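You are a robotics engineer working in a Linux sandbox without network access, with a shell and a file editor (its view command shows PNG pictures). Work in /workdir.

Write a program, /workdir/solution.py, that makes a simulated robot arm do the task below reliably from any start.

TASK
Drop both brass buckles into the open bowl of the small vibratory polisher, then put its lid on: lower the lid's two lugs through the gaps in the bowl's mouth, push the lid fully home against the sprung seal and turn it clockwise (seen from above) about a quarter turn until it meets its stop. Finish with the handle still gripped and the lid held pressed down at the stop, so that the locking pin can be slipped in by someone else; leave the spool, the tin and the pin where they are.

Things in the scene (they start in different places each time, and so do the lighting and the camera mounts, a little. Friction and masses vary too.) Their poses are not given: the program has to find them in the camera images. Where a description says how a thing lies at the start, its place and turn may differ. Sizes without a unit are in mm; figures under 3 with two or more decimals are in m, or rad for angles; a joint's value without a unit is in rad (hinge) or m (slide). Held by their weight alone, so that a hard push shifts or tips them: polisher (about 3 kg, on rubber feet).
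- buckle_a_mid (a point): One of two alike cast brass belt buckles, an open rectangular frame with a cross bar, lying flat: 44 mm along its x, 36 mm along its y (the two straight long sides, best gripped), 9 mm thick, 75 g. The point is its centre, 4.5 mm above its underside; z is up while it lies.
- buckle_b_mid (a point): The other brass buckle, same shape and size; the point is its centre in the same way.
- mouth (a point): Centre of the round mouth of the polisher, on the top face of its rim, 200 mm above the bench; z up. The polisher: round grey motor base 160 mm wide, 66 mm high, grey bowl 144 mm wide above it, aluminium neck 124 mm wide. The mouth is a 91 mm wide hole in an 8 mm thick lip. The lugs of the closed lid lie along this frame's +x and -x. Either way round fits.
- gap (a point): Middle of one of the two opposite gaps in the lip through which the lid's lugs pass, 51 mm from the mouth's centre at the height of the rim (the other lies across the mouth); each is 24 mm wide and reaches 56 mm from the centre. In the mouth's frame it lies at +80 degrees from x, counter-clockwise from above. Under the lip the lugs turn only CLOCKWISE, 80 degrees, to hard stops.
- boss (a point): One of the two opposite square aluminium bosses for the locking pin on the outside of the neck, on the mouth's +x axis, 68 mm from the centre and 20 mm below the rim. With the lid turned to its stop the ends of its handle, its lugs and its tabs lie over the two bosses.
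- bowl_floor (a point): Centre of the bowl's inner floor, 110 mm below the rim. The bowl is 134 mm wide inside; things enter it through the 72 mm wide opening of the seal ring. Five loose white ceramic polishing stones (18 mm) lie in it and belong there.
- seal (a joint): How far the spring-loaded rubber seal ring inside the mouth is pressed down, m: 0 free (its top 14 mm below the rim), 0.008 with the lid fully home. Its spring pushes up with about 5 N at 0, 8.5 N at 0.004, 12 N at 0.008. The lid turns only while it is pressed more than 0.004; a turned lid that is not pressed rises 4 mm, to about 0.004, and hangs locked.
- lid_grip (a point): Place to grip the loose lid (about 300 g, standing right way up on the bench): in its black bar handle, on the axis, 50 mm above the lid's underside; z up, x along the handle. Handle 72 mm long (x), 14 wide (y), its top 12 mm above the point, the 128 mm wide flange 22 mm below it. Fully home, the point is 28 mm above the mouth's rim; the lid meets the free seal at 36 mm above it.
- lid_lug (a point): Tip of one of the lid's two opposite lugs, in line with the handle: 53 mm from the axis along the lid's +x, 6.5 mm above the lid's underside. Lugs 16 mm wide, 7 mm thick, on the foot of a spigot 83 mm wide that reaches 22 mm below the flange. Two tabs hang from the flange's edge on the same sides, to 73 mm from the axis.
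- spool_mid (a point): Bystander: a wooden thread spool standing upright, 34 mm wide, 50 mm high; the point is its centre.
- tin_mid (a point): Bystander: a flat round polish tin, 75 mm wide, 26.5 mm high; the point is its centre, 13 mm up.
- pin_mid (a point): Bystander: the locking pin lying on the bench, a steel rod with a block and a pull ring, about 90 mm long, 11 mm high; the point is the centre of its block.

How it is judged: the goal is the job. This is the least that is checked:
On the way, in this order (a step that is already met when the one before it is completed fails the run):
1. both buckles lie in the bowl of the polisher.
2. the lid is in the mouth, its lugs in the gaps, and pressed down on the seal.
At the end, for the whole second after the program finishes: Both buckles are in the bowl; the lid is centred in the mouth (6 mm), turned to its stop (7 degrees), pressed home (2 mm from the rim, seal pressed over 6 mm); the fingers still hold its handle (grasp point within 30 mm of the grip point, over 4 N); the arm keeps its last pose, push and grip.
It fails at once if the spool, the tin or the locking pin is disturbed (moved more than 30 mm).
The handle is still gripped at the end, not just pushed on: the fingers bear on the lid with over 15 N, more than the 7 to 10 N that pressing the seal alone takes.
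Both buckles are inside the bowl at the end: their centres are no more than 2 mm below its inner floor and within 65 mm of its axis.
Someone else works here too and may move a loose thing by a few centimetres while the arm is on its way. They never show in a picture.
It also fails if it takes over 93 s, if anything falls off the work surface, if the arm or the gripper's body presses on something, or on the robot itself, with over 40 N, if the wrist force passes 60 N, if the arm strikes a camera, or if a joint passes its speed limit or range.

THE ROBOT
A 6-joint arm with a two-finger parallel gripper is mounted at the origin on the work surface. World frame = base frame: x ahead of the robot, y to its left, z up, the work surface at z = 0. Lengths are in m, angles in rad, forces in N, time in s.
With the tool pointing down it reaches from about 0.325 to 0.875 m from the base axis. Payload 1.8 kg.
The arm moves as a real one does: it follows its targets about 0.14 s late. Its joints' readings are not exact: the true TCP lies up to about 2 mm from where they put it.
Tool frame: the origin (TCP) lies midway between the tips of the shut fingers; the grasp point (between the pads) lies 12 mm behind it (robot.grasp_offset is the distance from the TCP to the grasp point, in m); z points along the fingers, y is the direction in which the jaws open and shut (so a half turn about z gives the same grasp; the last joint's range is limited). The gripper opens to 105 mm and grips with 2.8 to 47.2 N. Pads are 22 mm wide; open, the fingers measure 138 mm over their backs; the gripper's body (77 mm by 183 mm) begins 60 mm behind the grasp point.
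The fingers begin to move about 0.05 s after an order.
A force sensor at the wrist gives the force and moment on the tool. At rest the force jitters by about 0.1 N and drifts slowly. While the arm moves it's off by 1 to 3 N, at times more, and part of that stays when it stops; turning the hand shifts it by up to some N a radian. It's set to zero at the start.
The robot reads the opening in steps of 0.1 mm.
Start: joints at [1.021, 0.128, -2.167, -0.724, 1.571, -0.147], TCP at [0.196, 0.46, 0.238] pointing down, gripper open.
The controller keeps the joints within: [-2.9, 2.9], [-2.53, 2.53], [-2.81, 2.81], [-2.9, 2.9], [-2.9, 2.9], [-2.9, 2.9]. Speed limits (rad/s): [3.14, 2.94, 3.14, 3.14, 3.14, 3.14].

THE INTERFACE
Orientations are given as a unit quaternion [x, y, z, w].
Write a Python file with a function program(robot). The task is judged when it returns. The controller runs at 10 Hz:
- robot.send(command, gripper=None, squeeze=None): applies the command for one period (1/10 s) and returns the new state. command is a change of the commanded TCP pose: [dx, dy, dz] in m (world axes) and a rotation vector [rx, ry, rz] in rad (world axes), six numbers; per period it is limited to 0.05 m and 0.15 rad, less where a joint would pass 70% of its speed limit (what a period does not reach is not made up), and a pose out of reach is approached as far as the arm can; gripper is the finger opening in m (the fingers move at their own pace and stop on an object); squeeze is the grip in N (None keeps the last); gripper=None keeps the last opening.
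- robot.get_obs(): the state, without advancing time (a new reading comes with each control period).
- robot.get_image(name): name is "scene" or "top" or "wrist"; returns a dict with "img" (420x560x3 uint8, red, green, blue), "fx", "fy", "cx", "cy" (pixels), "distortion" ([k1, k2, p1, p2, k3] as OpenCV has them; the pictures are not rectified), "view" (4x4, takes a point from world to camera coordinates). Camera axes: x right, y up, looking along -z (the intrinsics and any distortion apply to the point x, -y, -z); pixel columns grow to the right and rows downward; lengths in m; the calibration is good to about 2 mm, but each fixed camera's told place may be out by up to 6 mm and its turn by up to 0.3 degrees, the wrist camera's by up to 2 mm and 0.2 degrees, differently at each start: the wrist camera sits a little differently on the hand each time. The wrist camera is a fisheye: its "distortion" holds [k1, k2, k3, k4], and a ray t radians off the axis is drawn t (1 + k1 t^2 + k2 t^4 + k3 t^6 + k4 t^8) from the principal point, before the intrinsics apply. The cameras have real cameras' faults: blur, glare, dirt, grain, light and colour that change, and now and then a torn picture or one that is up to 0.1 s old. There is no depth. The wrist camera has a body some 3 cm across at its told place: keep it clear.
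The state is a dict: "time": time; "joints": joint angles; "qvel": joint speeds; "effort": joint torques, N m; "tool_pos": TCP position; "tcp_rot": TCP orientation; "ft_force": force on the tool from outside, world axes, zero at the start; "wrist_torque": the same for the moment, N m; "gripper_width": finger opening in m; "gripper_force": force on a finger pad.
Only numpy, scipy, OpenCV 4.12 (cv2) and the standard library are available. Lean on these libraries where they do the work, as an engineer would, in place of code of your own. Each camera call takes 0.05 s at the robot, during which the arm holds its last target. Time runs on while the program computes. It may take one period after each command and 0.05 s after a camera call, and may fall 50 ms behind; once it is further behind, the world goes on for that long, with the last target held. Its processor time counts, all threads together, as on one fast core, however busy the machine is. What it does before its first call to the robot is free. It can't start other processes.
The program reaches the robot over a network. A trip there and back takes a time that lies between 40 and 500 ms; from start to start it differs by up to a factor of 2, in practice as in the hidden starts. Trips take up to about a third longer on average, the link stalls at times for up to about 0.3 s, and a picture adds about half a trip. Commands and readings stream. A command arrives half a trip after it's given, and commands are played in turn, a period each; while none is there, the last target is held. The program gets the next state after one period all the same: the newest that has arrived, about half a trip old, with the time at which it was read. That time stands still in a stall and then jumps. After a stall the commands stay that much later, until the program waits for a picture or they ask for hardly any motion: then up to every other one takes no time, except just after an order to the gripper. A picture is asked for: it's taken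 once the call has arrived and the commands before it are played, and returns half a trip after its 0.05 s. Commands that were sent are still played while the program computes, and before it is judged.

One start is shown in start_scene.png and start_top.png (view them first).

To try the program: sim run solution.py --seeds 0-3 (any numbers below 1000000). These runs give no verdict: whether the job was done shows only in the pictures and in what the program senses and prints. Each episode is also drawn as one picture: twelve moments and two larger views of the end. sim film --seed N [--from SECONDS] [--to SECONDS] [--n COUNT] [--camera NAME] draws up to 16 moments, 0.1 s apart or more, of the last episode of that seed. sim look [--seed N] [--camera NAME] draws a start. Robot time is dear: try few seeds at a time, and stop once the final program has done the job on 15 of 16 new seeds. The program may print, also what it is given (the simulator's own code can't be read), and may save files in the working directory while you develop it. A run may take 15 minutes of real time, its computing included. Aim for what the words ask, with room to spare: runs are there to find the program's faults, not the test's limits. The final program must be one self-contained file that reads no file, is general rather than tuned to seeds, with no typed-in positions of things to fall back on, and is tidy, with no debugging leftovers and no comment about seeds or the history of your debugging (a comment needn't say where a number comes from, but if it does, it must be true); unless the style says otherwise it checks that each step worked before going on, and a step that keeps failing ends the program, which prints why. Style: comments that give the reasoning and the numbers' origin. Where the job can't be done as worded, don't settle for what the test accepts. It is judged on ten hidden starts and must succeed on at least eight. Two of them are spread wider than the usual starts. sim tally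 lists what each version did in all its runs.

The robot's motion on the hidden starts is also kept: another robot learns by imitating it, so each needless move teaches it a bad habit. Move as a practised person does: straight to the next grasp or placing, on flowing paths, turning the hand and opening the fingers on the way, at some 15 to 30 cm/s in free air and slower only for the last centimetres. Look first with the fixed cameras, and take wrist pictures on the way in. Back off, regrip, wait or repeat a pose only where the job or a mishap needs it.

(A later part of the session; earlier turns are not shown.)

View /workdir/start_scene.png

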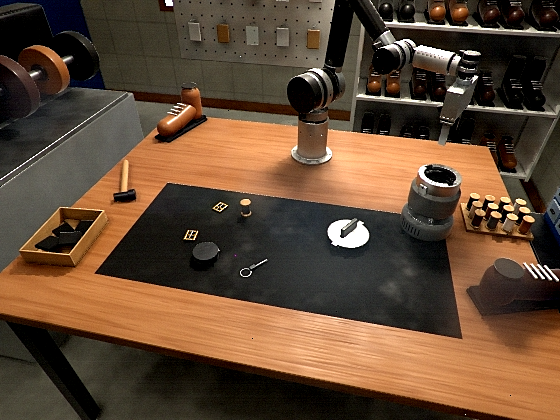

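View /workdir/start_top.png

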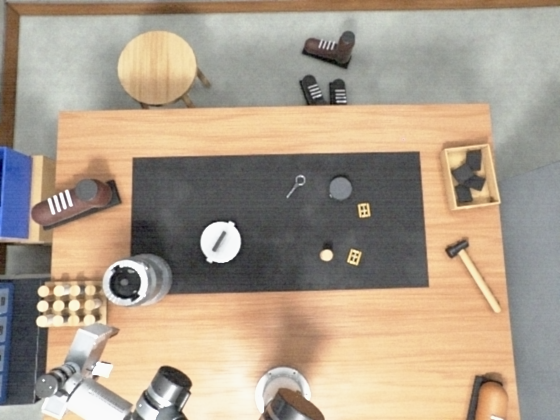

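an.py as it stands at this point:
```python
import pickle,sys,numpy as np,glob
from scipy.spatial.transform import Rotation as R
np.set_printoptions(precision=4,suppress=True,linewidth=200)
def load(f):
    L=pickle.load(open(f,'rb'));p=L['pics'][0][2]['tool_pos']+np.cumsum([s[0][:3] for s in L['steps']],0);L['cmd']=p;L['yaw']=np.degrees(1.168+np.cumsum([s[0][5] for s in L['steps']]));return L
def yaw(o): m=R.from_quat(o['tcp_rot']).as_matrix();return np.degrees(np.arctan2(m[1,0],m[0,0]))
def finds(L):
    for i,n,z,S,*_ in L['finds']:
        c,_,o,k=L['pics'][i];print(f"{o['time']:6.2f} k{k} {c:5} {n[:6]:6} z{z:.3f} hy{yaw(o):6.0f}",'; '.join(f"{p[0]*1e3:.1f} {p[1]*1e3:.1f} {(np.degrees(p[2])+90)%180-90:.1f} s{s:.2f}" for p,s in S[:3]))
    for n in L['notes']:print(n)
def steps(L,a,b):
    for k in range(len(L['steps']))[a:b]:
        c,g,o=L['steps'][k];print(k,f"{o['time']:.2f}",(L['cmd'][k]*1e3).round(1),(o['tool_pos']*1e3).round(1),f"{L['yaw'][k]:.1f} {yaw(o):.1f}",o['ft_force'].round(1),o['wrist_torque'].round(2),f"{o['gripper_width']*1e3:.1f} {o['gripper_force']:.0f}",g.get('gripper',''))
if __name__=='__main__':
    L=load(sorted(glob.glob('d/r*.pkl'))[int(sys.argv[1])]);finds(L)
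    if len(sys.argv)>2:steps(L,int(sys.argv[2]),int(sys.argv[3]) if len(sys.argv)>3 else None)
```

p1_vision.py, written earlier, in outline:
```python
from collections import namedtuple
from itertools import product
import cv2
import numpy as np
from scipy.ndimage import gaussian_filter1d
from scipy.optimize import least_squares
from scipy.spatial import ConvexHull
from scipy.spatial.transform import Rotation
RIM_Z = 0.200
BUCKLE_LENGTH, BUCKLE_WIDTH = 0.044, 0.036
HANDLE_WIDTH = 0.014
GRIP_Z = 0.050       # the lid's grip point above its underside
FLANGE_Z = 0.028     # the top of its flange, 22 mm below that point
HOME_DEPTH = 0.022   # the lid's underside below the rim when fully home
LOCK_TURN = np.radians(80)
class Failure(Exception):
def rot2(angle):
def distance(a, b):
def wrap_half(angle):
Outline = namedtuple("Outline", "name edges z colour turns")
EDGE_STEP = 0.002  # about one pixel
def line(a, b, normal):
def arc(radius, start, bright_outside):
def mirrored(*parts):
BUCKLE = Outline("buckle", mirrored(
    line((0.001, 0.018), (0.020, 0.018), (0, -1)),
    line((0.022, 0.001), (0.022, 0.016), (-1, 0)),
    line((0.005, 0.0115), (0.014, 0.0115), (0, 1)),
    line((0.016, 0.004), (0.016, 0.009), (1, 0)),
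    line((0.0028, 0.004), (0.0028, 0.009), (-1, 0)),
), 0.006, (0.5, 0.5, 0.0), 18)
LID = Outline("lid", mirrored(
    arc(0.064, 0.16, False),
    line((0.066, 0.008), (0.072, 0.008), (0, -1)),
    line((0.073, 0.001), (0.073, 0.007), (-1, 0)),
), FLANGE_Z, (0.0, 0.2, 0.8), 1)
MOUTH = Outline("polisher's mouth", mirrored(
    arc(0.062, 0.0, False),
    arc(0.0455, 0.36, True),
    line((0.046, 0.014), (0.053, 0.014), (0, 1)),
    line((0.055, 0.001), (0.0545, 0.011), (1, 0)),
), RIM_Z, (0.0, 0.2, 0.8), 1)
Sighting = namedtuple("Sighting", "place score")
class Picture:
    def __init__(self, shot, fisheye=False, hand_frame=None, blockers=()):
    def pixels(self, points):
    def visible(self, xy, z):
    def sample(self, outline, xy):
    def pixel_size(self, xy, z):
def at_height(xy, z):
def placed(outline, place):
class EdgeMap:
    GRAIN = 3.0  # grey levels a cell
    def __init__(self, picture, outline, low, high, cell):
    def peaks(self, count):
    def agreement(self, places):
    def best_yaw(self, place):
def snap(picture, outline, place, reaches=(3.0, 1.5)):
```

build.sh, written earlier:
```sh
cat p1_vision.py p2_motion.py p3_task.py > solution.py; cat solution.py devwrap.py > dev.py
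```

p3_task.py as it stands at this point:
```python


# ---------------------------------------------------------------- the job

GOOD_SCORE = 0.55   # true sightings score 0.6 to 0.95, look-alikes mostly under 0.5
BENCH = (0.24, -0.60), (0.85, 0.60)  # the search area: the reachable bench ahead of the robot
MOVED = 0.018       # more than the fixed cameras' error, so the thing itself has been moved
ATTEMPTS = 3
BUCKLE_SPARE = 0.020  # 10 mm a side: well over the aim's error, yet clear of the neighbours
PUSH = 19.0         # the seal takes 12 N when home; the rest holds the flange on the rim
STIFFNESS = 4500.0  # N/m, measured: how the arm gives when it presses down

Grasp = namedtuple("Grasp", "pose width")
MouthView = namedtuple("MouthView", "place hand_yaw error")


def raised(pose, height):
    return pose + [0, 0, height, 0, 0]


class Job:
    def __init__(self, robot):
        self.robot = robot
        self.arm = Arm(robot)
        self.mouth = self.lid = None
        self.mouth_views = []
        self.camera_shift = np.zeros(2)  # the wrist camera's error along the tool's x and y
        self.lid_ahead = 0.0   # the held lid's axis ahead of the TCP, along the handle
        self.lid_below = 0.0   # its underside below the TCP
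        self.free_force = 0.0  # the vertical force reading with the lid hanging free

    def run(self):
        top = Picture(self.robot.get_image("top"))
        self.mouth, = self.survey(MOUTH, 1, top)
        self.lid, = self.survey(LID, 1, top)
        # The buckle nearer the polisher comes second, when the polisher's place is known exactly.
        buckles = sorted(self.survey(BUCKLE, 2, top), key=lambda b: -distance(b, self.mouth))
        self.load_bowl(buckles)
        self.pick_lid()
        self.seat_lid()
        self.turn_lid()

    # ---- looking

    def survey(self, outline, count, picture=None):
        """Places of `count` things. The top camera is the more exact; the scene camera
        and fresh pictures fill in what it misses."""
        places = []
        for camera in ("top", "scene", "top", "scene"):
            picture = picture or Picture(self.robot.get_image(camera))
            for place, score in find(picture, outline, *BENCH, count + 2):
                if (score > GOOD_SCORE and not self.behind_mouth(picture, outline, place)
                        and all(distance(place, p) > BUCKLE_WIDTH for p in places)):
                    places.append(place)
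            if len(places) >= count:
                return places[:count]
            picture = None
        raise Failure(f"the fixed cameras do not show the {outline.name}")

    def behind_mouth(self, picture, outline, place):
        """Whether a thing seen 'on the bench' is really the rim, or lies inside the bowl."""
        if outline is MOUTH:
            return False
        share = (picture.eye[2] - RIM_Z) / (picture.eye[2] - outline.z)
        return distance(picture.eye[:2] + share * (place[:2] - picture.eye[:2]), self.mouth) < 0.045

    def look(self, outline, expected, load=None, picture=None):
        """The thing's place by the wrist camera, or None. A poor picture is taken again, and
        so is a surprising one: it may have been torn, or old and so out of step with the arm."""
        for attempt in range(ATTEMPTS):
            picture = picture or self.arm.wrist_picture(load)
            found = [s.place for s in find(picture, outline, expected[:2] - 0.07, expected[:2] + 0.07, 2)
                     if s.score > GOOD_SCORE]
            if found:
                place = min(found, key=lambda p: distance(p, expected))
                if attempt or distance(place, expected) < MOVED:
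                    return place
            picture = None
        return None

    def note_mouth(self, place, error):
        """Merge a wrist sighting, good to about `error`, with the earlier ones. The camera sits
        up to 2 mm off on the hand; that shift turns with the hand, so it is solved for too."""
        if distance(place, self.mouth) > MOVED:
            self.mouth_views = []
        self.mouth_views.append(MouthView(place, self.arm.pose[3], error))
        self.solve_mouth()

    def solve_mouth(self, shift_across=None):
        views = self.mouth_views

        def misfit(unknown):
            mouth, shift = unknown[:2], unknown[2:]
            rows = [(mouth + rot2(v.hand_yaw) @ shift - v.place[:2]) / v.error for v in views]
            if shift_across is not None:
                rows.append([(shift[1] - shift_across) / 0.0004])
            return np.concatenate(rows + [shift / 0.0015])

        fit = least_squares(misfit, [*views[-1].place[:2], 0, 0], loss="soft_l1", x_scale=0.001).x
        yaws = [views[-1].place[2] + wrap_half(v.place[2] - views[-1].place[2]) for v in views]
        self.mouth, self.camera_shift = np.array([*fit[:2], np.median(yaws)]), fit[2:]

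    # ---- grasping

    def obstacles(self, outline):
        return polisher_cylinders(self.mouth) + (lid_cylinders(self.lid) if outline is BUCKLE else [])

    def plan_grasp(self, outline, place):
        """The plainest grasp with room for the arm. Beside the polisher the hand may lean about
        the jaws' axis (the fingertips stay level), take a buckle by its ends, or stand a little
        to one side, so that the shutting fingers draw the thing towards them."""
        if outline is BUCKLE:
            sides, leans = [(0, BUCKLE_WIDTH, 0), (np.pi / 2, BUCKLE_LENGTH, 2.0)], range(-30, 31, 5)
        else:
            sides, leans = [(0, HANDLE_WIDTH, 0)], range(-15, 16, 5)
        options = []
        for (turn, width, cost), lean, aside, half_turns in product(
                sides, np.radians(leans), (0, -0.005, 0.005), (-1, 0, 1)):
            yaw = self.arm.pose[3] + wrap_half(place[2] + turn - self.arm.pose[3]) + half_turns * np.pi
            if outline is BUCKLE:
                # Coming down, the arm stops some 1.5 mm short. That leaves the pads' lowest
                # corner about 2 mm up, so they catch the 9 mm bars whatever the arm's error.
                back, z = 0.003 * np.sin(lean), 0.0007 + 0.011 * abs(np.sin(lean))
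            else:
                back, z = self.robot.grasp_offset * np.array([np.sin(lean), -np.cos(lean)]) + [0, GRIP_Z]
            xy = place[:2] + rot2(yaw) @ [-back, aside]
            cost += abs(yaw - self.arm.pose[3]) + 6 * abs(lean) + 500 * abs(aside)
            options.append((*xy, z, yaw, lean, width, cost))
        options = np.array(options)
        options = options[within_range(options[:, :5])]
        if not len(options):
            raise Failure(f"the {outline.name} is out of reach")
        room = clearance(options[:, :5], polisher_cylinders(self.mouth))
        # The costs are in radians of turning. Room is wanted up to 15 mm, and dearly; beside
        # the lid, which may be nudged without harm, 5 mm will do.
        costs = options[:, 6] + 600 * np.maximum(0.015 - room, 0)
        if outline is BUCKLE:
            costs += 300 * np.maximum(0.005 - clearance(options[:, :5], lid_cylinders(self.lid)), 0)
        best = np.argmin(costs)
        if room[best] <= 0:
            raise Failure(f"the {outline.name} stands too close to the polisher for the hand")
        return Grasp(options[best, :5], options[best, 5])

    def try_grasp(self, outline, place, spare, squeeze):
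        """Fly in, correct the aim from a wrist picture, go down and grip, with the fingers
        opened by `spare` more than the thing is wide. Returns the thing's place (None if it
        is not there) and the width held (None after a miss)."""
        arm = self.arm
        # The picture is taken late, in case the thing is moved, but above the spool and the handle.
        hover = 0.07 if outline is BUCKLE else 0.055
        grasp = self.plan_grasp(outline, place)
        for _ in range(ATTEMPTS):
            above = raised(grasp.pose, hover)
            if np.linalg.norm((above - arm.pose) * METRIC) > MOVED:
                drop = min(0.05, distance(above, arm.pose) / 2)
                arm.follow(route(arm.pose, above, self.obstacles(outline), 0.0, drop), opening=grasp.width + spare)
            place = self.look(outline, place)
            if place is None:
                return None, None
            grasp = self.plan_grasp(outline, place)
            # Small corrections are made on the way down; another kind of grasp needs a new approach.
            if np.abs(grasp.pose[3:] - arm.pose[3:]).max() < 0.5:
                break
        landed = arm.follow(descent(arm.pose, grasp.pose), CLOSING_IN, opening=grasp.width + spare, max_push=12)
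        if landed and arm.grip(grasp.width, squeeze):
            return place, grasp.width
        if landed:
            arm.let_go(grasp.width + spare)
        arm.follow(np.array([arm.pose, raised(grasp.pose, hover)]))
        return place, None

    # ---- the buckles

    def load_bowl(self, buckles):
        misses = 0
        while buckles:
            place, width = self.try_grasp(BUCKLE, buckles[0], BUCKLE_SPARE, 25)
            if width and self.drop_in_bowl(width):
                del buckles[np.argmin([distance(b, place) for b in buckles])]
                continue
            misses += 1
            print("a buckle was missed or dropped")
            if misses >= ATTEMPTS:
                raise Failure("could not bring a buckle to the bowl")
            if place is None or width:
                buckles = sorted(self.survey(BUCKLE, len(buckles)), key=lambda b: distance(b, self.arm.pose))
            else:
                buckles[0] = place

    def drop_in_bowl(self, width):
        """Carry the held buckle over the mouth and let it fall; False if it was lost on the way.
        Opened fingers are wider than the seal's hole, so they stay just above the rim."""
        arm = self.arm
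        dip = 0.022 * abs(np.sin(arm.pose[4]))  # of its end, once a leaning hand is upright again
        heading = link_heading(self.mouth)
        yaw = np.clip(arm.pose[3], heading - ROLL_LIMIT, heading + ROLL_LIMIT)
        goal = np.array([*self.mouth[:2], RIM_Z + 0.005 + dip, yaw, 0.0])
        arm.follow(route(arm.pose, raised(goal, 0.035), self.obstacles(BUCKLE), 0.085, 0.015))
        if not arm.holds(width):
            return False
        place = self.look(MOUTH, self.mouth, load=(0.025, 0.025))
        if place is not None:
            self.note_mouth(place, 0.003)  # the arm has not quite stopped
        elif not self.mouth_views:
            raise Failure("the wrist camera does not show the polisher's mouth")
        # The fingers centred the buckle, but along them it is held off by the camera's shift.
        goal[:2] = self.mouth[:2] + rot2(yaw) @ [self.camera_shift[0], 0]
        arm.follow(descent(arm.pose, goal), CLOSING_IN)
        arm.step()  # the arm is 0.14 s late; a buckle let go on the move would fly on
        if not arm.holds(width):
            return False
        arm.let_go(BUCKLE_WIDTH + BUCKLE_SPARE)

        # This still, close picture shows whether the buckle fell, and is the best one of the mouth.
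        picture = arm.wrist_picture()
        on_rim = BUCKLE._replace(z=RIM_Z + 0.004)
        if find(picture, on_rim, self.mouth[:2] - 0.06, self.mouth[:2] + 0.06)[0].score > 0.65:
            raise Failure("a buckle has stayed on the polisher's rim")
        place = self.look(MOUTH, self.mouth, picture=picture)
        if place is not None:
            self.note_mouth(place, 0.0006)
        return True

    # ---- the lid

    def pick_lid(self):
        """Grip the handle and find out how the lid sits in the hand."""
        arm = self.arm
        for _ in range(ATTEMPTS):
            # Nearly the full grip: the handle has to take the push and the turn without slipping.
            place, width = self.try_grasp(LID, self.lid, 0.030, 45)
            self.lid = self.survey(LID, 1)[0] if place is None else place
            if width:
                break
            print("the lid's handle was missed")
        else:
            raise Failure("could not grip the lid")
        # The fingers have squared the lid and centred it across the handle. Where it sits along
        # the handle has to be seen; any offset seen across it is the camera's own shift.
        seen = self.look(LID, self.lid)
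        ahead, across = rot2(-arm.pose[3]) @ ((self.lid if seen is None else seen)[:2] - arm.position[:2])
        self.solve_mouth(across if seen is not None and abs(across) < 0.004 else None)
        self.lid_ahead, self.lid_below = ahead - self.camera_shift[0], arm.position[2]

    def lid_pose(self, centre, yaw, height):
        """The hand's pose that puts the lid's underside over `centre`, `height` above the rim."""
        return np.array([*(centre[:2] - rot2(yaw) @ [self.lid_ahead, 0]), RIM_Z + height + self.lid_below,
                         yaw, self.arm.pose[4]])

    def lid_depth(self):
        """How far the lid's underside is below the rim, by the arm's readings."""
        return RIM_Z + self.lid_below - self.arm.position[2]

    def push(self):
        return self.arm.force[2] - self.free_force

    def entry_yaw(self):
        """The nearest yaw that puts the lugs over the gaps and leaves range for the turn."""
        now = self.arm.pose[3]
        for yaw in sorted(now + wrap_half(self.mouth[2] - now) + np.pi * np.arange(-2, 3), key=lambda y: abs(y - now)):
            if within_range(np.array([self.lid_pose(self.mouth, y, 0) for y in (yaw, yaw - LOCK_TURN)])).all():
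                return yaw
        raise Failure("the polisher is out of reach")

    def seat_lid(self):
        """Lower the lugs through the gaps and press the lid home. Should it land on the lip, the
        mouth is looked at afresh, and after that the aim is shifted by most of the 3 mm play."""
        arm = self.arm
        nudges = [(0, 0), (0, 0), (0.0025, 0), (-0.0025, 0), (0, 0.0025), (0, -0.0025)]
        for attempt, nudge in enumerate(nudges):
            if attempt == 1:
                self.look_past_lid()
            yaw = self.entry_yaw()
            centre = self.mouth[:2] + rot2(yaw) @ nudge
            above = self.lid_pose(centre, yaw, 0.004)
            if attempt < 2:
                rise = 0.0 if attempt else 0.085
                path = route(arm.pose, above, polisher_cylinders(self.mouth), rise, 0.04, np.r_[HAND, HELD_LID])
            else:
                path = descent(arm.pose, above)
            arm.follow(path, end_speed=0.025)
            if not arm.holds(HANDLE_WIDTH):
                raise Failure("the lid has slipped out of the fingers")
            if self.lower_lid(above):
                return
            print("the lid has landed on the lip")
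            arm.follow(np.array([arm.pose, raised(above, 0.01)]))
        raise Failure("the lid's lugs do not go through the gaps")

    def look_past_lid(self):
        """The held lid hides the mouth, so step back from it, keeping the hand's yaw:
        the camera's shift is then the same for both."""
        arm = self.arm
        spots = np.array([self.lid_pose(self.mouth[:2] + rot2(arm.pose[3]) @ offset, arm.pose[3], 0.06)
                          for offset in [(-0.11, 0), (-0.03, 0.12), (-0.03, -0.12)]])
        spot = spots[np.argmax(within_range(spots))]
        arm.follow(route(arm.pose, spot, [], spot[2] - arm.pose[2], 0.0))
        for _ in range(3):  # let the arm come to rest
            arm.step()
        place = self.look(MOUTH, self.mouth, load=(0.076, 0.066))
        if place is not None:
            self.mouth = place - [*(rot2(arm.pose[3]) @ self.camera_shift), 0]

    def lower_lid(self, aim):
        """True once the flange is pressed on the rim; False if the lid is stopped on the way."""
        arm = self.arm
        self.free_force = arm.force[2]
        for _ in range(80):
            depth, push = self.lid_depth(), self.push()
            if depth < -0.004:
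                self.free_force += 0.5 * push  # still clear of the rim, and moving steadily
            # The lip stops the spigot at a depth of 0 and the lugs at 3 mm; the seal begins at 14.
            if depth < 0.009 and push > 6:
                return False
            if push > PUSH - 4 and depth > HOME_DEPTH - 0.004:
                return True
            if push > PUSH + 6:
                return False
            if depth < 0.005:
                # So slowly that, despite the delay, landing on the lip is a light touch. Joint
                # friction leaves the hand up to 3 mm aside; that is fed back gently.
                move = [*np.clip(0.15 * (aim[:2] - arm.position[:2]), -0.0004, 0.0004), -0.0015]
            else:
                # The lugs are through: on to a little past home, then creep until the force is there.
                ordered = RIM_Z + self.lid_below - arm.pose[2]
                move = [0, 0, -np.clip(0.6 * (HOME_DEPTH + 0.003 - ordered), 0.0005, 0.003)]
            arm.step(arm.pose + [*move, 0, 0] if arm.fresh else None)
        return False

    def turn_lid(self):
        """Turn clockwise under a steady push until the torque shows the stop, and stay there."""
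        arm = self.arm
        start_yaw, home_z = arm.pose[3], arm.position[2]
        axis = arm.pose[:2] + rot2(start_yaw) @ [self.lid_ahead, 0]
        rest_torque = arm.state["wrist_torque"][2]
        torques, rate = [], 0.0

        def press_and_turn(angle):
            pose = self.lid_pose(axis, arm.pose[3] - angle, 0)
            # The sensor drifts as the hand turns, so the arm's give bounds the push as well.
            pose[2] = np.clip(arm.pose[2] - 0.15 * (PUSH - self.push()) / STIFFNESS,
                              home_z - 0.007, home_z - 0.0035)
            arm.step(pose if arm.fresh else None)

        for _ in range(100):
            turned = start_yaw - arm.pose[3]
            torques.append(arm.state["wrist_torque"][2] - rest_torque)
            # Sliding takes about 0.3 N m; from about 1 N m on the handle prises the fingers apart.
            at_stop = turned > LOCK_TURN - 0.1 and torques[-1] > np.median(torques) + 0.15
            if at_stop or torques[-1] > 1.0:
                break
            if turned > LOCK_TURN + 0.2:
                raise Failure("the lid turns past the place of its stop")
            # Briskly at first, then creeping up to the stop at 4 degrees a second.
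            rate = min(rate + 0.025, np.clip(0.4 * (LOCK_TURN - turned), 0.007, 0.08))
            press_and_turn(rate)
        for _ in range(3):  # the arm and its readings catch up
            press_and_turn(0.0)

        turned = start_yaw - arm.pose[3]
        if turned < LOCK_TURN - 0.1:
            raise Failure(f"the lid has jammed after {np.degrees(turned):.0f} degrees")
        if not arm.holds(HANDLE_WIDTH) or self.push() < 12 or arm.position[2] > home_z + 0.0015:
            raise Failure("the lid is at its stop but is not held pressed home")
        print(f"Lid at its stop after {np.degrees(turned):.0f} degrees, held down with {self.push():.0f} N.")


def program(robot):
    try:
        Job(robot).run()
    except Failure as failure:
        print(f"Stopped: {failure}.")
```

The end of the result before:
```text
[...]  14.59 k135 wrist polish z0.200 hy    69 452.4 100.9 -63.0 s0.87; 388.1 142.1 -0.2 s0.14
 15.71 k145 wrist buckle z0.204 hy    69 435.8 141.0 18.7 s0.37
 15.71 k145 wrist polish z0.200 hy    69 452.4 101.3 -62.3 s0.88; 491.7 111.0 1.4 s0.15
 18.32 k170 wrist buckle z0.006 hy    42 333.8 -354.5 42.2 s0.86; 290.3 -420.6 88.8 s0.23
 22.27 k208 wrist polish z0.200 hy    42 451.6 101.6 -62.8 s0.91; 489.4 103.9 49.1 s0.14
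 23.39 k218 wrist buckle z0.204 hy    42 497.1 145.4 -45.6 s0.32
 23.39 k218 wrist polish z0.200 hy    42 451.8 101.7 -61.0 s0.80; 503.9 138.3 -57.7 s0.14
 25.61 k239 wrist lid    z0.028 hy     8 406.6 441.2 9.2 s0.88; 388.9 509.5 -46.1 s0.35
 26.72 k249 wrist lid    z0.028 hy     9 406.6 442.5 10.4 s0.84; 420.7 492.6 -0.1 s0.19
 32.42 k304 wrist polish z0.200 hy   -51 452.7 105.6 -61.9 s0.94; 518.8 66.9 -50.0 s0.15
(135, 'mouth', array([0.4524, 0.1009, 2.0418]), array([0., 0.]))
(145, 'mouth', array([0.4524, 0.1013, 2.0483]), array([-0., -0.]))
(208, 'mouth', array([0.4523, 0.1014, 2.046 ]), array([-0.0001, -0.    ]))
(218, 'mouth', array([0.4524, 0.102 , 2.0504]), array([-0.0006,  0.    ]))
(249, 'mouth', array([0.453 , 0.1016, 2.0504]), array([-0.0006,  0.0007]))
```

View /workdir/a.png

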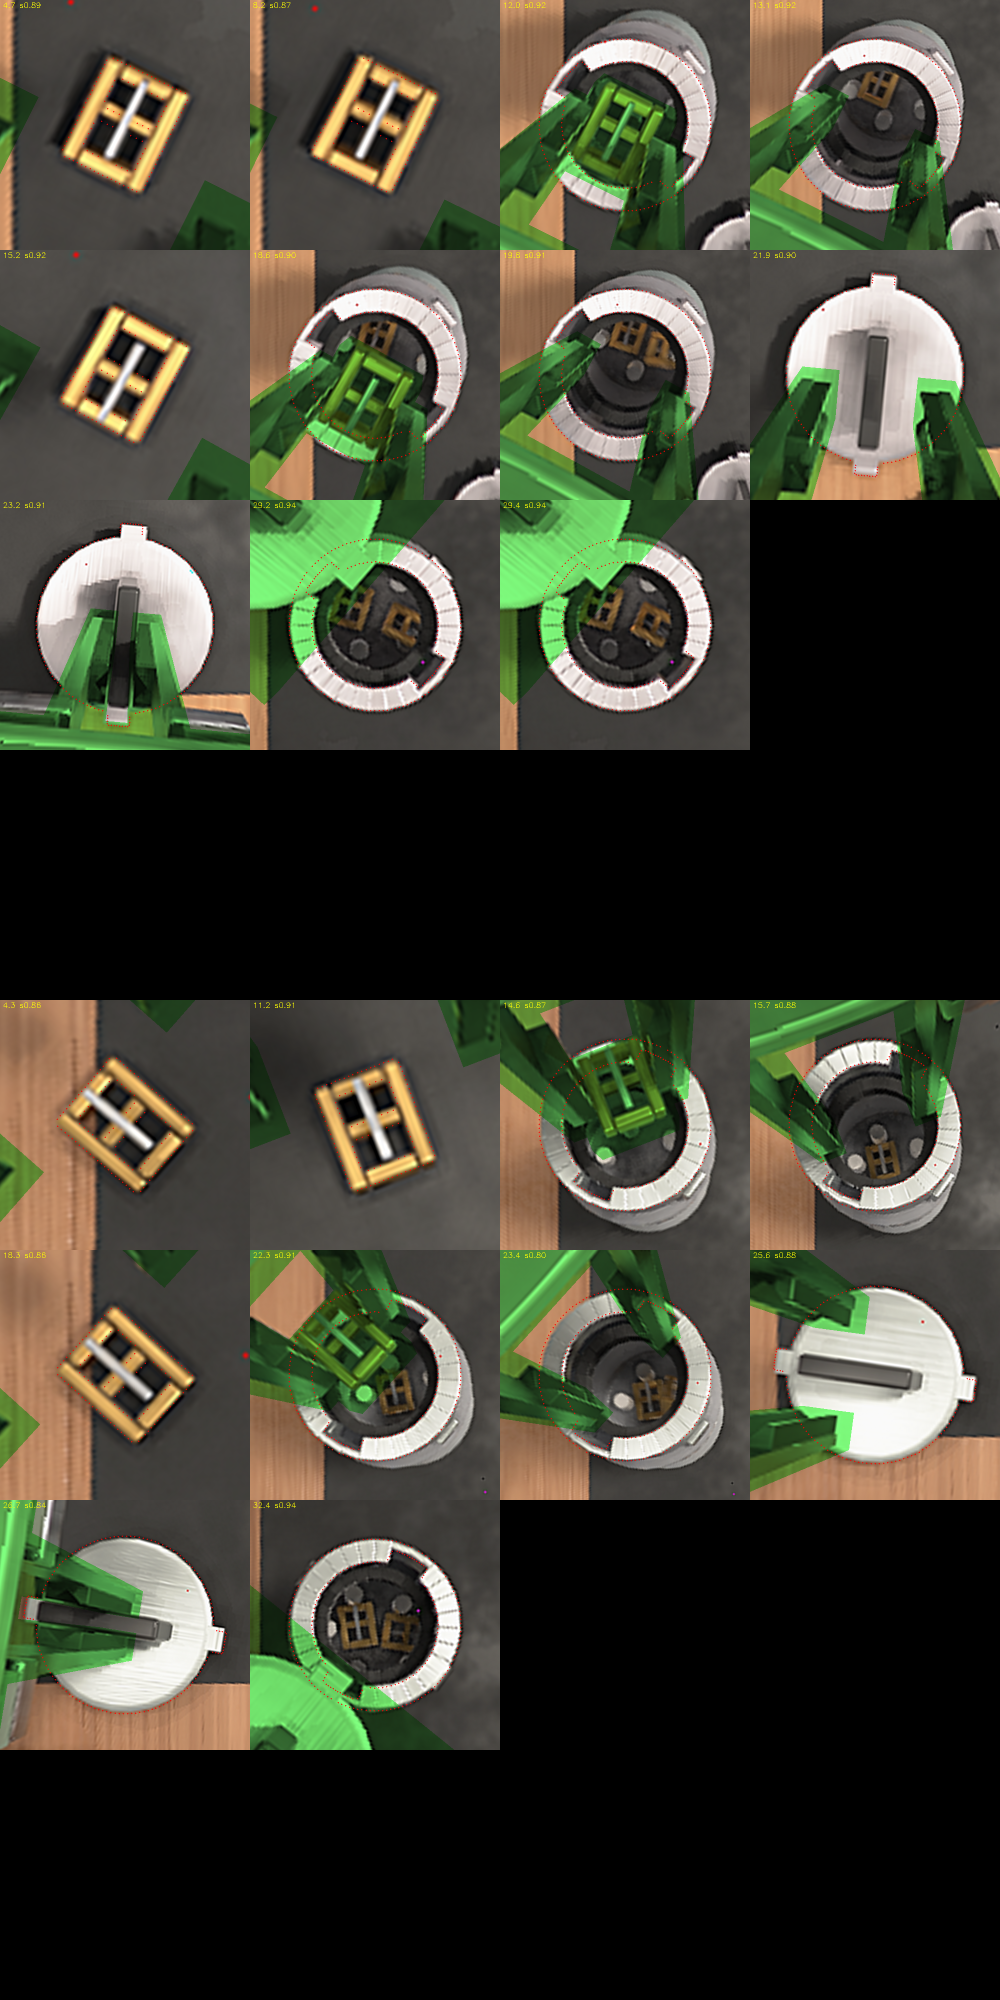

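```bash
cd /workdir; cat > bias.py <<'E'
import an,glob,sys,numpy as np
from p1_vision import rot2
for f in sorted(glob.glob('d/r*.pkl'))[int(sys.argv[1]):]:
    L=an.load(f);A=[];b=[];Y=[];lid=None
    for i,n,z,S,H,B in L['finds']:
        c,_,o,k=L['pics'][i]
        if c!='wrist':continue
        y=np.radians(an.yaw(o))
        if n[:3]=='pol' and (o['gripper_width']>.048 or o['gripper_width']<.02):
            A.append(np.c_[np.eye(2),rot2(y)]);b.append(S[0][0][:2]);Y.append(round(np.degrees(y)))
        if n=='lid':lid=rot2(-y)@(S[0][0][:2]-o['tool_pos'][:2])
    s=np.linalg.lstsq(np.vstack(A),np.concatenate(b),rcond=None)[0]
    print(f,Y,(s[2:]*1e3).round(1) if np.ptp(Y)>25 else '-','across',(lid[1]*1e3).round(1))
E
python3 bias.py 0
```

```text
d/r219913897.pkl [31, 107] [-2.3  1.5] across 1.5
d/r219951769.pkl [104, 47] [-0.6  0.4] across 0.1
d/r220143167.pkl [53, -9] [-2.7 -0.7] across -0.4
d/r220175231.pkl [2, -36] [-1.3 -0.1] across -0.6
d/r220209337.pkl [-15, 13] [-1.6  1.3] across 1.3
d/r220243353.pkl [54, 11] [0.5 2.2] across 2.5
d/r220325984.pkl [-5, -37] [-1.8  0.7] across 0.8
d/r220326277.pkl [99, -3] [-1.3  0.1] across 0.2
d/r220326956.pkl [7, 33] [-3.5 -0.6] across -0.8
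d/r220329519.pkl [5, -65] [-1.3 -1.2] across -1.3
d/r220396511.pkl [-63, -61, 41, 41] [-2.8  0.5] across 0.3
d/r220464450.pkl [69, 42, -51] [-2.5  0.5] across 0.7
```

```bash
cd /workdir; python3 - <<'E'
def rep(s,a,b):
    assert s.count(a)==1,a; return s.replace(a,b)
t=open('p3_task.py').read()
t=rep(t,"self.camera_shift = np.zeros(2)  # the wrist camera's error along the tool's x and y","self.camera_shift = USUAL_SHIFT")
t=rep(t,'''ATTEMPTS = 3
''','''ATTEMPTS = 3
# The wrist camera shows things shifted along the tool's x and y. Sightings of one mouth at
# different yaws put this at -1.8 mm in x on average, and 1.2 mm either way from start to start.
USUAL_SHIFT, SHIFT_SPREAD = np.array([-0.0018, 0.0]), 0.0012
''')
t=rep(t,"[shift / 0.0015]","[(shift - USUAL_SHIFT) / SHIFT_SPREAD]")
t=rep(t,'''The camera sits
        up to 2 mm off on the hand; that shift turns with the hand, so it is solved for too."""
        if distance(place, self.mouth) > MOVED:
            self.mouth_views = []
        self.mouth_views.append(MouthView(place, self.arm.pose[3], error))
        self.solve_mouth()

    def solve_mouth(self, shift_across=None):
''','''"""
        if distance(place, self.mouth) > MOVED:
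            self.mouth_views = []
        self.mouth_views.append(MouthView(place, self.arm.pose[3], error))
        self.solve_mouth()

    def solve_mouth(self, shift_across=None):
        """The lugs have only 3 mm of play, so the camera's shift matters. It turns with the
        hand while the mouth stays put, which lets both be solved for."""
''')
t=rep(t,'ones. """','ones."""')
t=rep(t,"self.drop_in_bowl(width):","self.drop_in_bowl(width, last=len(buckles) == 1):")
t=rep(t,"def drop_in_bowl(self, width):","def drop_in_bowl(self, width, last):")
t=rep(t,'''        heading = link_heading(self.mouth)
        yaw = np.clip(arm.pose[3], heading''','''        # With the last buckle the hand already turns for the lid, so the mouth is seen at a second yaw.
        yaw = self.plan_grasp(LID, self.lid).pose[3] if last else arm.pose[3]
        heading = link_heading(self.mouth)
        yaw = np.clip(yaw, heading''')
t=rep(t,'''            # Sliding takes about 0.3 N m; from about 1 N m on the handle prises the fingers apart.
            at_stop = turned > LOCK_TURN - 0.1 and torques[-1] > np.median(torques) + 0.15
            if at_stop or torques[-1] > 1.0:
''','''            # Sliding takes about 0.3 N m and rubbing the lip may add 0.25; only the stop adds more.
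            # From about 1 N m on, the handle begins to prise the fingers apart.
            at_stop = turned > LOCK_TURN - 0.1 and torques[-1] > np.median(torques) + 0.35
            if at_stop or torques[-1] > 1.1:
''')
open('p3_task.py','w').write(t)
E
sh build.sh; python3 -c "
from p1_vision import *;import pickle
D=pickle.load(open('d/p0.pkl','rb'));T=[]
for z in (.08,.10,.12,.14):
  g=np.stack(np.meshgrid(np.arange(.45,.8,.001),np.arange(.45,.8,.001)),-1)
  T.append(np.vstack([cv2.remap(D[n]['img'],Picture(D[n]).pixels(at_height(g,z)),None,1) for n in('top','scene')]))
cv2.imwrite('a.png',np.hstack(T)[...,::-1])"; sim run dev.py --seeds 200-203
```

View /workdir/a.png

```text
seed 200: ran (29.69 s, 0.65 s of it while the program computed)
  peaks (forces smoothed over 0.04 s; joint_speed as a share of its limit): {'wrist_N': 21.78, 'joint_speed': 0.42}
  printed:
    Lid at its stop after 82 degrees, held down with 21 N.
    /workdir/d/r220689003.pkl
seed 201: ran (27.62 s, 0.72 s of it while the program computed)
  peaks (forces smoothed over 0.04 s; joint_speed as a share of its limit): {'wrist_N': 24.65, 'joint_speed': 0.37}
  printed:
    Lid at its stop after 79 degrees, held down with 27 N.
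    /workdir/d/r220678726.pkl
seed 202: ran (28.52 s, 0.51 s of it while the program computed)
  peaks (forces smoothed over 0.04 s; joint_speed as a share of its limit): {'wrist_N': 29.22, 'joint_speed': 0.43}
  printed:
    Lid at its stop after 80 degrees, held down with 31 N.
    /workdir/d/r220679226.pkl
seed 203: ran (30.51 s, 0.69 s of it while the program computed)
  peaks (forces smoothed over 0.04 s; joint_speed as a share of its limit): {'wrist_N': 18.93, 'joint_speed': 0.33}; upsets: ['buckle_a was moved 23 mm at 4.5 s']
  printed:
    Lid at its stop after 83 degrees, held down with 19 N.
    /workdir/d/r220686833.pkl
seed 200 drawn, picture: /workdir/pics/film_18_200.png
seed 201 drawn, picture: /workdir/pics/film_18_201.png
seed 202 drawn, picture: /workdir/pics/film_18_202.png
seed 203 drawn, picture: /workdir/pics/film_18_203.png
4 run
```

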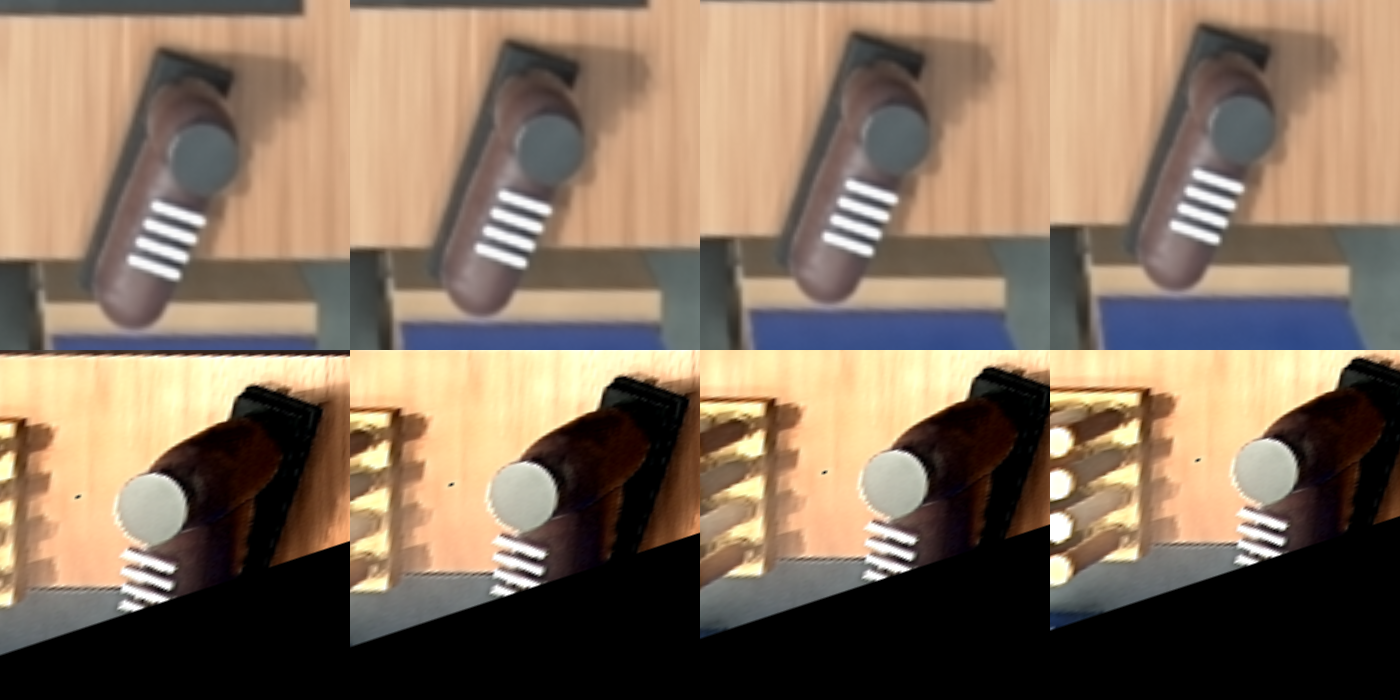

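```bash
cd /workdir; python3 an.py 13 -42 | tail -42; python3 an.py 14 30 58; python3 an.py 12 -30 | tail -30 | awk 'NR%2==0'
```

```text
213 23.04 [475.1 -14.5 238.6] [475.5 -13.4 242.5] 97.9 97.9 [ 0.1  0.4 -2.7] [-0.    0.01 -0.  ] 13.8 45 
214 23.14 [475.  -14.5 237.1] [475.5 -13.8 240.9] 97.9 97.9 [-0.   0.2 -2.6] [-0.01  0.01 -0.01] 13.8 45 
215 23.22 [475.  -14.5 235.6] [475.4 -14.  239.7] 97.9 97.9 [-0.2  0.2 -2.9] [-0.01  0.01  0.  ] 13.8 45 
216 23.22 [475.  -14.5 234.1] [475.4 -14.  239.7] 97.9 97.9 [-0.2  0.2 -2.9] [-0.01  0.01  0.  ] 13.8 45 
217 23.44 [475.  -14.5 234.1] [475.2 -14.1 236.5] 97.9 97.9 [-0.4  0.  -2.5] [-0.01  0.01 -0.01] 13.8 45 
218 23.53 [475.  -14.4 232.6] [475.3 -14.1 236.3] 97.9 97.9 [-0.3  0.2 -2.8] [0.   0.01 0.01] 13.8 45 
219 23.64 [475.  -14.3 231.1] [475.4 -14.1 235.5] 97.9 97.9 [ 0.2  0.2 -2.5] [-0.01  0.01  0.01] 13.8 45 
220 23.74 [475.  -14.3 229.6] [475.3 -14.1 233.9] 97.9 97.9 [-0.4  0.2 -2.7] [-0.    0.    0.01] 13.8 45 
221 23.84 [475.  -14.3 226.6] [475.3 -14.1 232.2] 97.9 97.9 [-0.1 -0.2 -2.2] [-0.01  0.    0.01] 13.8 45 
222 23.94 [475.  -14.3 223.6] [475.3 -14.1 230.6] 97.9 97.9 [ 0.1  0.  -2.6] [-0.    0.    0.01] 13.8 45 
223 24.04 [475.  -14.3 220.6] [475.4 -14.1 228.2] 97.9 97.9 [-0.1  0.2 -2.3] [-0.01  0.01 -0.  ] 13.8 45 
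224 24.14 [475.  -14.3 217.6] [475.3 -14.1 225. ] 97.9 97.9 [-1.3 -1.   1.3] [-0.06  0.19  0.01] 13.8 45 
225 24.24 [475.  -14.3 215.5] [475.7 -14.2 222.5] 97.9 97.9 [-3.4  0.1  4.6] [0.19 0.85 0.04] 13.8 45 
226 24.34 [475.  -14.3 214.6] [475.8 -14.2 219.8] 97.9 97.9 [-4.1  0.2  6.6] [0.22 1.08 0.04] 13.8 45 
227 24.43 [475.  -14.3 214.1] [475.9 -14.2 217.8] 97.9 97.9 [-5.7  0.3  7.8] [0.25 1.29 0.04] 13.8 45 
228 24.54 [475.  -14.3 213.6] [476.3 -14.3 217. ] 97.9 97.9 [-8.1  0.5 14.2] [0.4  2.02 0.04] 13.8 45 
229 24.64 [474.9 -14.3 213.5] [476.7 -14.3 217. ] 96.5 97.9 [-8.6  0.8 15.7] [0.47 2.19 0.04] 13.8 45 
230 24.73 [474.7 -14.3 213.5] [476.9 -14.4 217. ] 93.6 97.9 [-8.9  0.8 17. ] [0.51 2.31 0.08] 13.8 45 
231 24.84 [474.5 -14.3 213.5] [477.2 -14.4 217.1] 89.3 96.6 [-4.7  0.1 14.2] [0.32 1.4  0.31] 13.8 45 
232 24.94 [474.3 -14.3 213.4] [477.4 -14.5 217.2] 84.8 94.0 [-2.3 -1.  12.4] [0.1  0.82 0.27] 13.8 45 
233 25.03 [474.  -14.3 213.3] [477.4 -14.5 217.2] 80.2 90.5 [-2.3 -1.1 12.7] [0.04 0.73 0.28] 13.8 45 
234 25.14 [473.8 -14.2 213.2] [477.4 -14.5 217.2] 75.6 85.8 [-1.5 -1.3 13. ] [0.06 0.7  0.29] 13.8 45 
235 25.24 [473.6 -14.1 213.1] [477.3 -14.5 217.2] 71.0 81.3 [-1.3 -1.3 14.7] [0.07 0.74 0.31] 13.8 45 
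236 25.33 [473.4 -14.  213. ] [477.3 -14.5 217.1] 66.4 77.1 [-1.8 -0.9 15.8] [0.09 0.78 0.32] 13.8 45 
237 25.44 [473.1 -13.9 213. ] [477.3 -14.5 217.1] 61.8 72.1 [-1.7 -0.8 16. ] [0.14 0.75 0.34] 13.8 45 
238 25.54 [472.9 -13.8 213. ] [477.2 -14.4 217.1] 57.3 67.6 [-0.6 -0.2 17.5] [0.18 0.75 0.35] 13.8 45 
239 25.64 [472.7 -13.7 213. ] [477.2 -14.4 217. ] 52.7 63.0 [-1.  -0.9 18.2] [0.21 0.76 0.37] 13.8 45 
240 25.73 [472.5 -13.5 213.1] [477.1 -14.4 217. ] 48.1 58.8 [-0.7 -0.8 19.1] [0.21 0.75 0.37] 13.8 45 
241 25.84 [472.4 -13.4 213.1] [477.1 -14.4 217. ] 43.5 53.8 [-0.3 -0.5 19.8] [0.21 0.72 0.38] 13.8 45 
242 25.94 [472.2 -13.2 213.3] [477.1 -14.4 217. ] 38.9 49.2 [-0.3 -0.7 20.1] [0.21 0.7  0.39] 13.8 45 
243 26.04 [472.1 -13.  213.4] [477.  -14.4 216.9] 34.3 44.6 [-0.7 -1.  21.3] [0.21 0.68 0.39] 13.8 45 
244 26.14 [471.9 -12.8 213.5] [477.  -14.4 216.9] 29.8 40.0 [-0.9 -0.5 22.1] [0.22 0.66 0.4 ] 13.8 45 
245 26.24 [471.8 -12.6 213.5] [477.  -14.4 216.9] 25.2 35.4 [-0.1 -0.6 23. ] [0.25 0.61 0.41] 13.8 45 
246 26.34 [471.8 -12.4 213.5] [477.  -14.4 216.9] 22.3 30.8 [-1.1 -0.3 24.1] [0.25 0.69 0.43] 13.8 45 
247 26.44 [471.7 -12.3 213.5] [476.9 -14.4 216.9] 20.5 26.5 [-3.1  0.3 25.9] [0.28 1.08 0.47] 13.8 45 
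248 26.54 [471.7 -12.3 213.5] [476.9 -14.4 216.9] 19.5 23.4 [-4.2  0.5 27.2] [0.3  1.2  0.49] 13.8 45 
249 26.64 [471.7 -12.3 213.5] [476.9 -14.3 216.9] 18.9 21.3 [-4.4  1.2 28.2] [0.47 1.22 0.5 ] 13.8 45 
250 26.74 [471.7 -12.2 213.5] [476.9 -14.3 216.9] 18.5 20.0 [-4.1  1.5 28.1] [0.59 1.21 0.51] 13.8 45 
251 26.84 [471.7 -12.2 213.5] [476.9 -14.3 216.9] 18.1 19.3 [-3.6  2.6 27.8] [0.66 1.04 0.75] 13.8 45 
252 26.94 [471.7 -12.2 213.5] [476.9 -14.3 216.9] 18.1 18.8 [-3.6  3.8 28. ] [0.83 0.98 0.89] 13.8 46 
253 27.04 [471.7 -12.2 213.5] [476.9 -14.2 216.9] 18.1 18.4 [-3.8  4.5 28.1] [1.02 0.98 0.96] 14.0 46 
254 27.14 [471.7 -12.2 213.5] [476.9 -14.2 216.9] 18.1 18.3 [-3.7  5.3 28.4] [1.08 0.97 0.99] 14.0 46 
  0.12 k0 top   polish z0.200 hy    67 462.1 80.4 55.5 s0.91; 372.8 270.7 -1.2 s0.32; 316.0 565.3 -8.5 s0.28
  0.12 k0 top   lid    z0.028 hy    67 362.3 309.0 -56.1 s0.88; 461.4 83.9 -5.2 s0.39; 354.1 -531.4 -30.7 s0.34
  0.12 k0 top   buckle z0.006 hy    67 515.9 -364.1 46.9 s0.83; 652.4 -285.6 55.6 s0.82; 765.0 -591.9 -83.8 s0.44
  4.91 k39 wrist buckle z0.006 hy    47 515.6 -372.6 46.0 s0.92; 540.6 -344.2 50.7 s0.19
  8.91 k77 wrist polish z0.200 hy    46 461.8 72.5 55.1 s0.87; 473.1 15.3 1.2 s0.23
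 10.08 k87 wrist buckle z0.204 hy    46 485.5 106.3 47.4 s0.35
 10.08 k87 wrist polish z0.200 hy    46 461.9 73.0 55.5 s0.82; 484.3 143.7 3.3 s0.13
 12.61 k110 wrist buckle z0.006 hy    56 640.8 -274.8 55.1 s0.92; 620.6 -305.7 56.9 s0.22
 16.57 k148 wrist polish z0.200 hy   123 465.1 72.6 55.7 s0.89; 424.6 18.7 13.3 s0.20
 17.92 k159 wrist buckle z0.204 hy   124 424.9 121.3 38.7 s0.42
 17.92 k159 wrist polish z0.200 hy   124 465.2 72.6 56.0 s0.82; 393.9 143.4 14.9 s0.12
 19.84 k176 wrist lid    z0.028 hy   124 364.0 301.6 -57.6 s0.84; 316.6 246.3 3.5 s0.30
 21.20 k188 wrist lid    z0.028 hy   122 364.0 300.8 -59.1 s0.80; 294.0 254.4 -33.3 s0.22
(77, 'mouth', array([0.4631, 0.0738, 0.962 ]), array([-0.0018,  0.    ]))
(87, 'mouth', array([0.4632, 0.0742, 0.9656]), array([-0.0018, -0.    ]))
(148, 'mouth', array([0.4633, 0.0743, 0.9691]), array([-0.0019,  0.    ]))
(159, 'mouth', array([0.4637, 0.0746, 0.9707]), array([-0.0024,  0.    ]))
(188, 'mouth', array([0.4636, 0.0746, 0.9707]), array([-0.0024, -0.0002]))
30 3.79 [ 484.4 -283.1  144.6] [ 460.4 -223.2  164.3] 48.8 50.2 [ 1.4 -1.2 -0.4] [-0.12 -0.06  0.  ] 56.0 0 None
31 3.89 [ 494.  -307.9  137.1] [ 462.5 -230.3  160.2] 48.2 50.0 [-1.   0.9 -0.7] [ 0.06  0.03 -0.01] 56.0 0 None
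32 3.99 [ 503.4 -331.9  128.3] [ 470.1 -243.5  161.6] 47.7 49.9 [0.6 0.8 0.5] [0.06 0.01 0.  ] 56.0 0 None
33 4.09 [ 510.  -349.   117.1] [ 480.6 -266.6  157.4] 47.2 49.4 [-0.1  1.6  0.9] [0.02 0.   0.01] 56.0 0 None
34 4.19 [ 513.7 -358.6  102.1] [ 490.6 -291.7  149.7] 47.0 48.7 [-0.8 -0.1  0.8] [-0.01 -0.01  0.  ] 56.0 0 None
35 4.29 [ 515.2 -362.3   86.7] [ 499.8 -316.1  140.9] 46.9 48.1 [-1.1 -0.6 -0.9] [-0.03 -0.    0.01] 56.0 0 None
36 4.39 [ 515.6 -363.4   78.7] [ 507.8 -337.2  131.1] 46.9 47.6 [ 0.5 -0.7 -0.2] [-0.07 -0.03 -0.01] 56.0 0 None
37 4.48 [ 515.8 -363.8   74.6] [ 511.4 -349.5  117.8] 46.9 47.2 [ 0.7 -0.4 -0.6] [-0.02 -0.    0.01] 56.0 0 None
38 4.59 [ 515.9 -364.1   70.7] [ 514.3 -357.9  101.1] 46.9 47.0 [-0.1 -0.3  0.1] [-0.04 -0.03  0.  ] 56.0 0 None
39 5.01 [ 515.9 -365.3   67.3] [ 516.3 -363.4   73.1] 46.8 46.9 [-0.2  0.3 -0.1] [-0.    0.    0.01] 56.0 0 0.055999999999999994
40 5.11 [ 515.7 -368.6   58.7] [ 516.6 -364.    72.4] 46.4 46.9 [-0.1  0.2 -0. ] [ 0.01 -0.01 -0.02] 56.0 0 None
41 5.21 [ 515.6 -371.3   48.8] [ 517.1 -365.6   69.9] 46.1 46.8 [ 0.1 -0.1  0.9] [ 0.01 -0.01  0.  ] 56.0 0 None
42 5.31 [ 515.6 -372.5   38.6] [ 517.  -368.3   62.3] 46.0 46.6 [-0.4 -0.1  1.1] [-0.   -0.01  0.  ] 56.0 0 None
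43 5.41 [ 515.6 -372.6   28.3] [ 516.1 -370.5   50.9] 46.0 46.3 [0.1 0.3 0.7] [-0.02 -0.   -0.  ] 56.0 0 None
44 5.51 [ 515.6 -372.6   18. ] [ 515.5 -371.6   39.4] 46.0 46.1 [ 0.3  0.1 -0.6] [-0.01 -0.01  0.01] 56.0 0 None
45 5.61 [ 515.6 -372.6    8.9] [ 515.5 -371.9   29.2] 46.0 46.1 [-0.6  0.1  0.1] [-0.02 -0.01  0.  ] 56.0 0 None
46 5.71 [ 515.6 -372.6    4.4] [ 515.7 -372.    19.5] 46.0 46.1 [-0.1  0.2  0.4] [-0.   -0.01  0.01] 56.0 0 None
47 5.81 [ 515.6 -372.6    0.7] [ 515.4 -371.8   10.5] 46.0 46.0 [ 0.2 -0.3 -0.1] [-0.   -0.02  0.01] 56.0 0 None
48 5.91 [ 515.6 -372.6    0.7] [ 515.3 -371.7    4.7] 46.0 46.0 [0.1 0.4 0.1] [-0.01 -0.01 -0.01] 56.0 0 0.0
49 6.01 [ 515.6 -372.6    0.7] [ 515.6 -372.     2. ] 46.0 46.0 [-0.3  0.4  0.1] [-0.02 -0.01  0.01] 48.2 0 
50 6.10 [ 515.6 -372.6    0.7] [ 515.7 -372.1    1.5] 46.0 46.0 [-0.2  0.2 -0.9] [ 0.02 -0.01  0.  ] 35.7 25 
51 6.21 [ 515.6 -372.5    4.5] [ 515.8 -372.1    1.6] 46.0 46.0 [-0.2  0.1 -0.8] [-0.02 -0.    0.01] 35.7 25 None
52 6.31 [ 515.6 -372.5   15.9] [ 515.8 -372.1    1.6] 46.0 46.0 [-0.1  0.1 -0.7] [-0.   -0.02  0.01] 35.7 25 None
53 6.41 [ 515.5 -372.1   34.8] [ 516.  -372.4    3.1] 46.0 46.0 [-0.1 -0.3 -1.1] [-0.03 -0.03  0.01] 35.7 25 None
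54 6.51 [ 515.2 -369.3   59.7] [ 516.7 -373.    12.9] 46.0 46.0 [ 0.1 -0.8 -2.5] [ 0.02  0.01 -0.01] 35.7 25 None
55 6.61 [ 514.3 -361.5   79.1] [ 518.1 -374.3   33.2] 46.0 45.9 [ 0.1  0.6 -1.3] [-0.03 -0.03  0.01] 35.7 25 None
56 6.71 [ 512.5 -346.9   94. ] [ 517.4 -373.7   57.4] 46.0 45.7 [-0.1 -0.9 -1.5] [-0.03 -0.03  0.  ] 35.7 25 None
57 6.81 [ 509.9 -324.1  107.3] [ 515.5 -369.6   79.7] 46.0 45.4 [-0.3 -0.7 -0.8] [-0.08  0.   -0.01] 35.7 25 None
212 23.47 [636.7  49.9 214.1] [637.6  50.3 217.7] 88.6 88.6 [-5.2  0.2  7.5] [0.04 1.27 0.01] 13.8 45 
214 23.67 [636.7  49.9 213.1] [638.1  50.2 217. ] 88.6 88.6 [-7.  -0.  11.1] [0.02 1.76 0.01] 13.8 45 
216 23.87 [636.6  49.9 212.5] [638.6  50.2 217. ] 87.1 88.6 [-7.6 -0.2 14.5] [0.03 1.99 0.01] 13.8 45 
218 24.07 [636.2  49.9 212.4] [639.2  50.2 217.2] 80.0 86.7 [-2.9 -0.1 12. ] [0.01 1.   0.25] 13.8 45 
220 24.27 [635.8  50.  212.2] [639.4  50.2 217.3] 70.8 79.8 [ 0.  -1.4 12. ] [-0.25  0.59  0.25] 13.8 45 
222 24.47 [635.4  50.2 212. ] [639.3  50.2 217.2] 61.6 70.8 [-0.1 -1.3 14.7] [-0.25  0.7   0.26] 13.8 45 
224 24.67 [635.   50.5 211.9] [639.3  50.2 217.2] 52.5 61.6 [-0.5 -1.2 16.9] [-0.21  0.71  0.29] 13.8 45 
226 24.87 [634.7  50.8 212. ] [639.3  50.2 217.1] 43.3 52.4 [-0.3 -1.4 18.5] [-0.22  0.8   0.31] 13.8 45 
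228 25.07 [634.4  51.1 212.2] [639.3  50.2 217.1] 34.1 43.3 [-0.2 -1.6 20. ] [-0.21  0.86  0.33] 13.8 45 
230 25.27 [634.2  51.5 212.5] [639.2  50.2 217. ] 25.0 34.1 [-1.3 -1.  21.9] [-0.01  0.98  0.36] 13.8 45 
232 25.47 [634.   51.9 212.9] [639.1  50.3 217. ] 15.8 24.9 [-2.3  0.2 21.9] [0.18 1.05 0.4 ] 13.8 45 
234 25.67 [634.   52.2 213.4] [639.1  50.2 216.9] 11.2 16.3 [-4.8 -0.2 24. ] [0.05 1.57 0.43] 13.8 45 
236 25.87 [634.   52.2 213.5] [639.1  50.3 216.9] 9.5 11.5 [-5.   0.5 23.7] [0.13 1.57 0.42] 13.8 45 
238 26.07 [633.9  52.3 213.5] [639.1  50.4 216.9] 9.1 9.8 [-4.9  5.2 23.5] [0.94 1.29 0.86] 13.8 45 
240 26.27 [633.9  52.3 213.5] [639.1  50.6 216.9] 9.1 9.4 [-4.7  6.3 23.4] [1.06 1.29 0.91] 13.8 45
```

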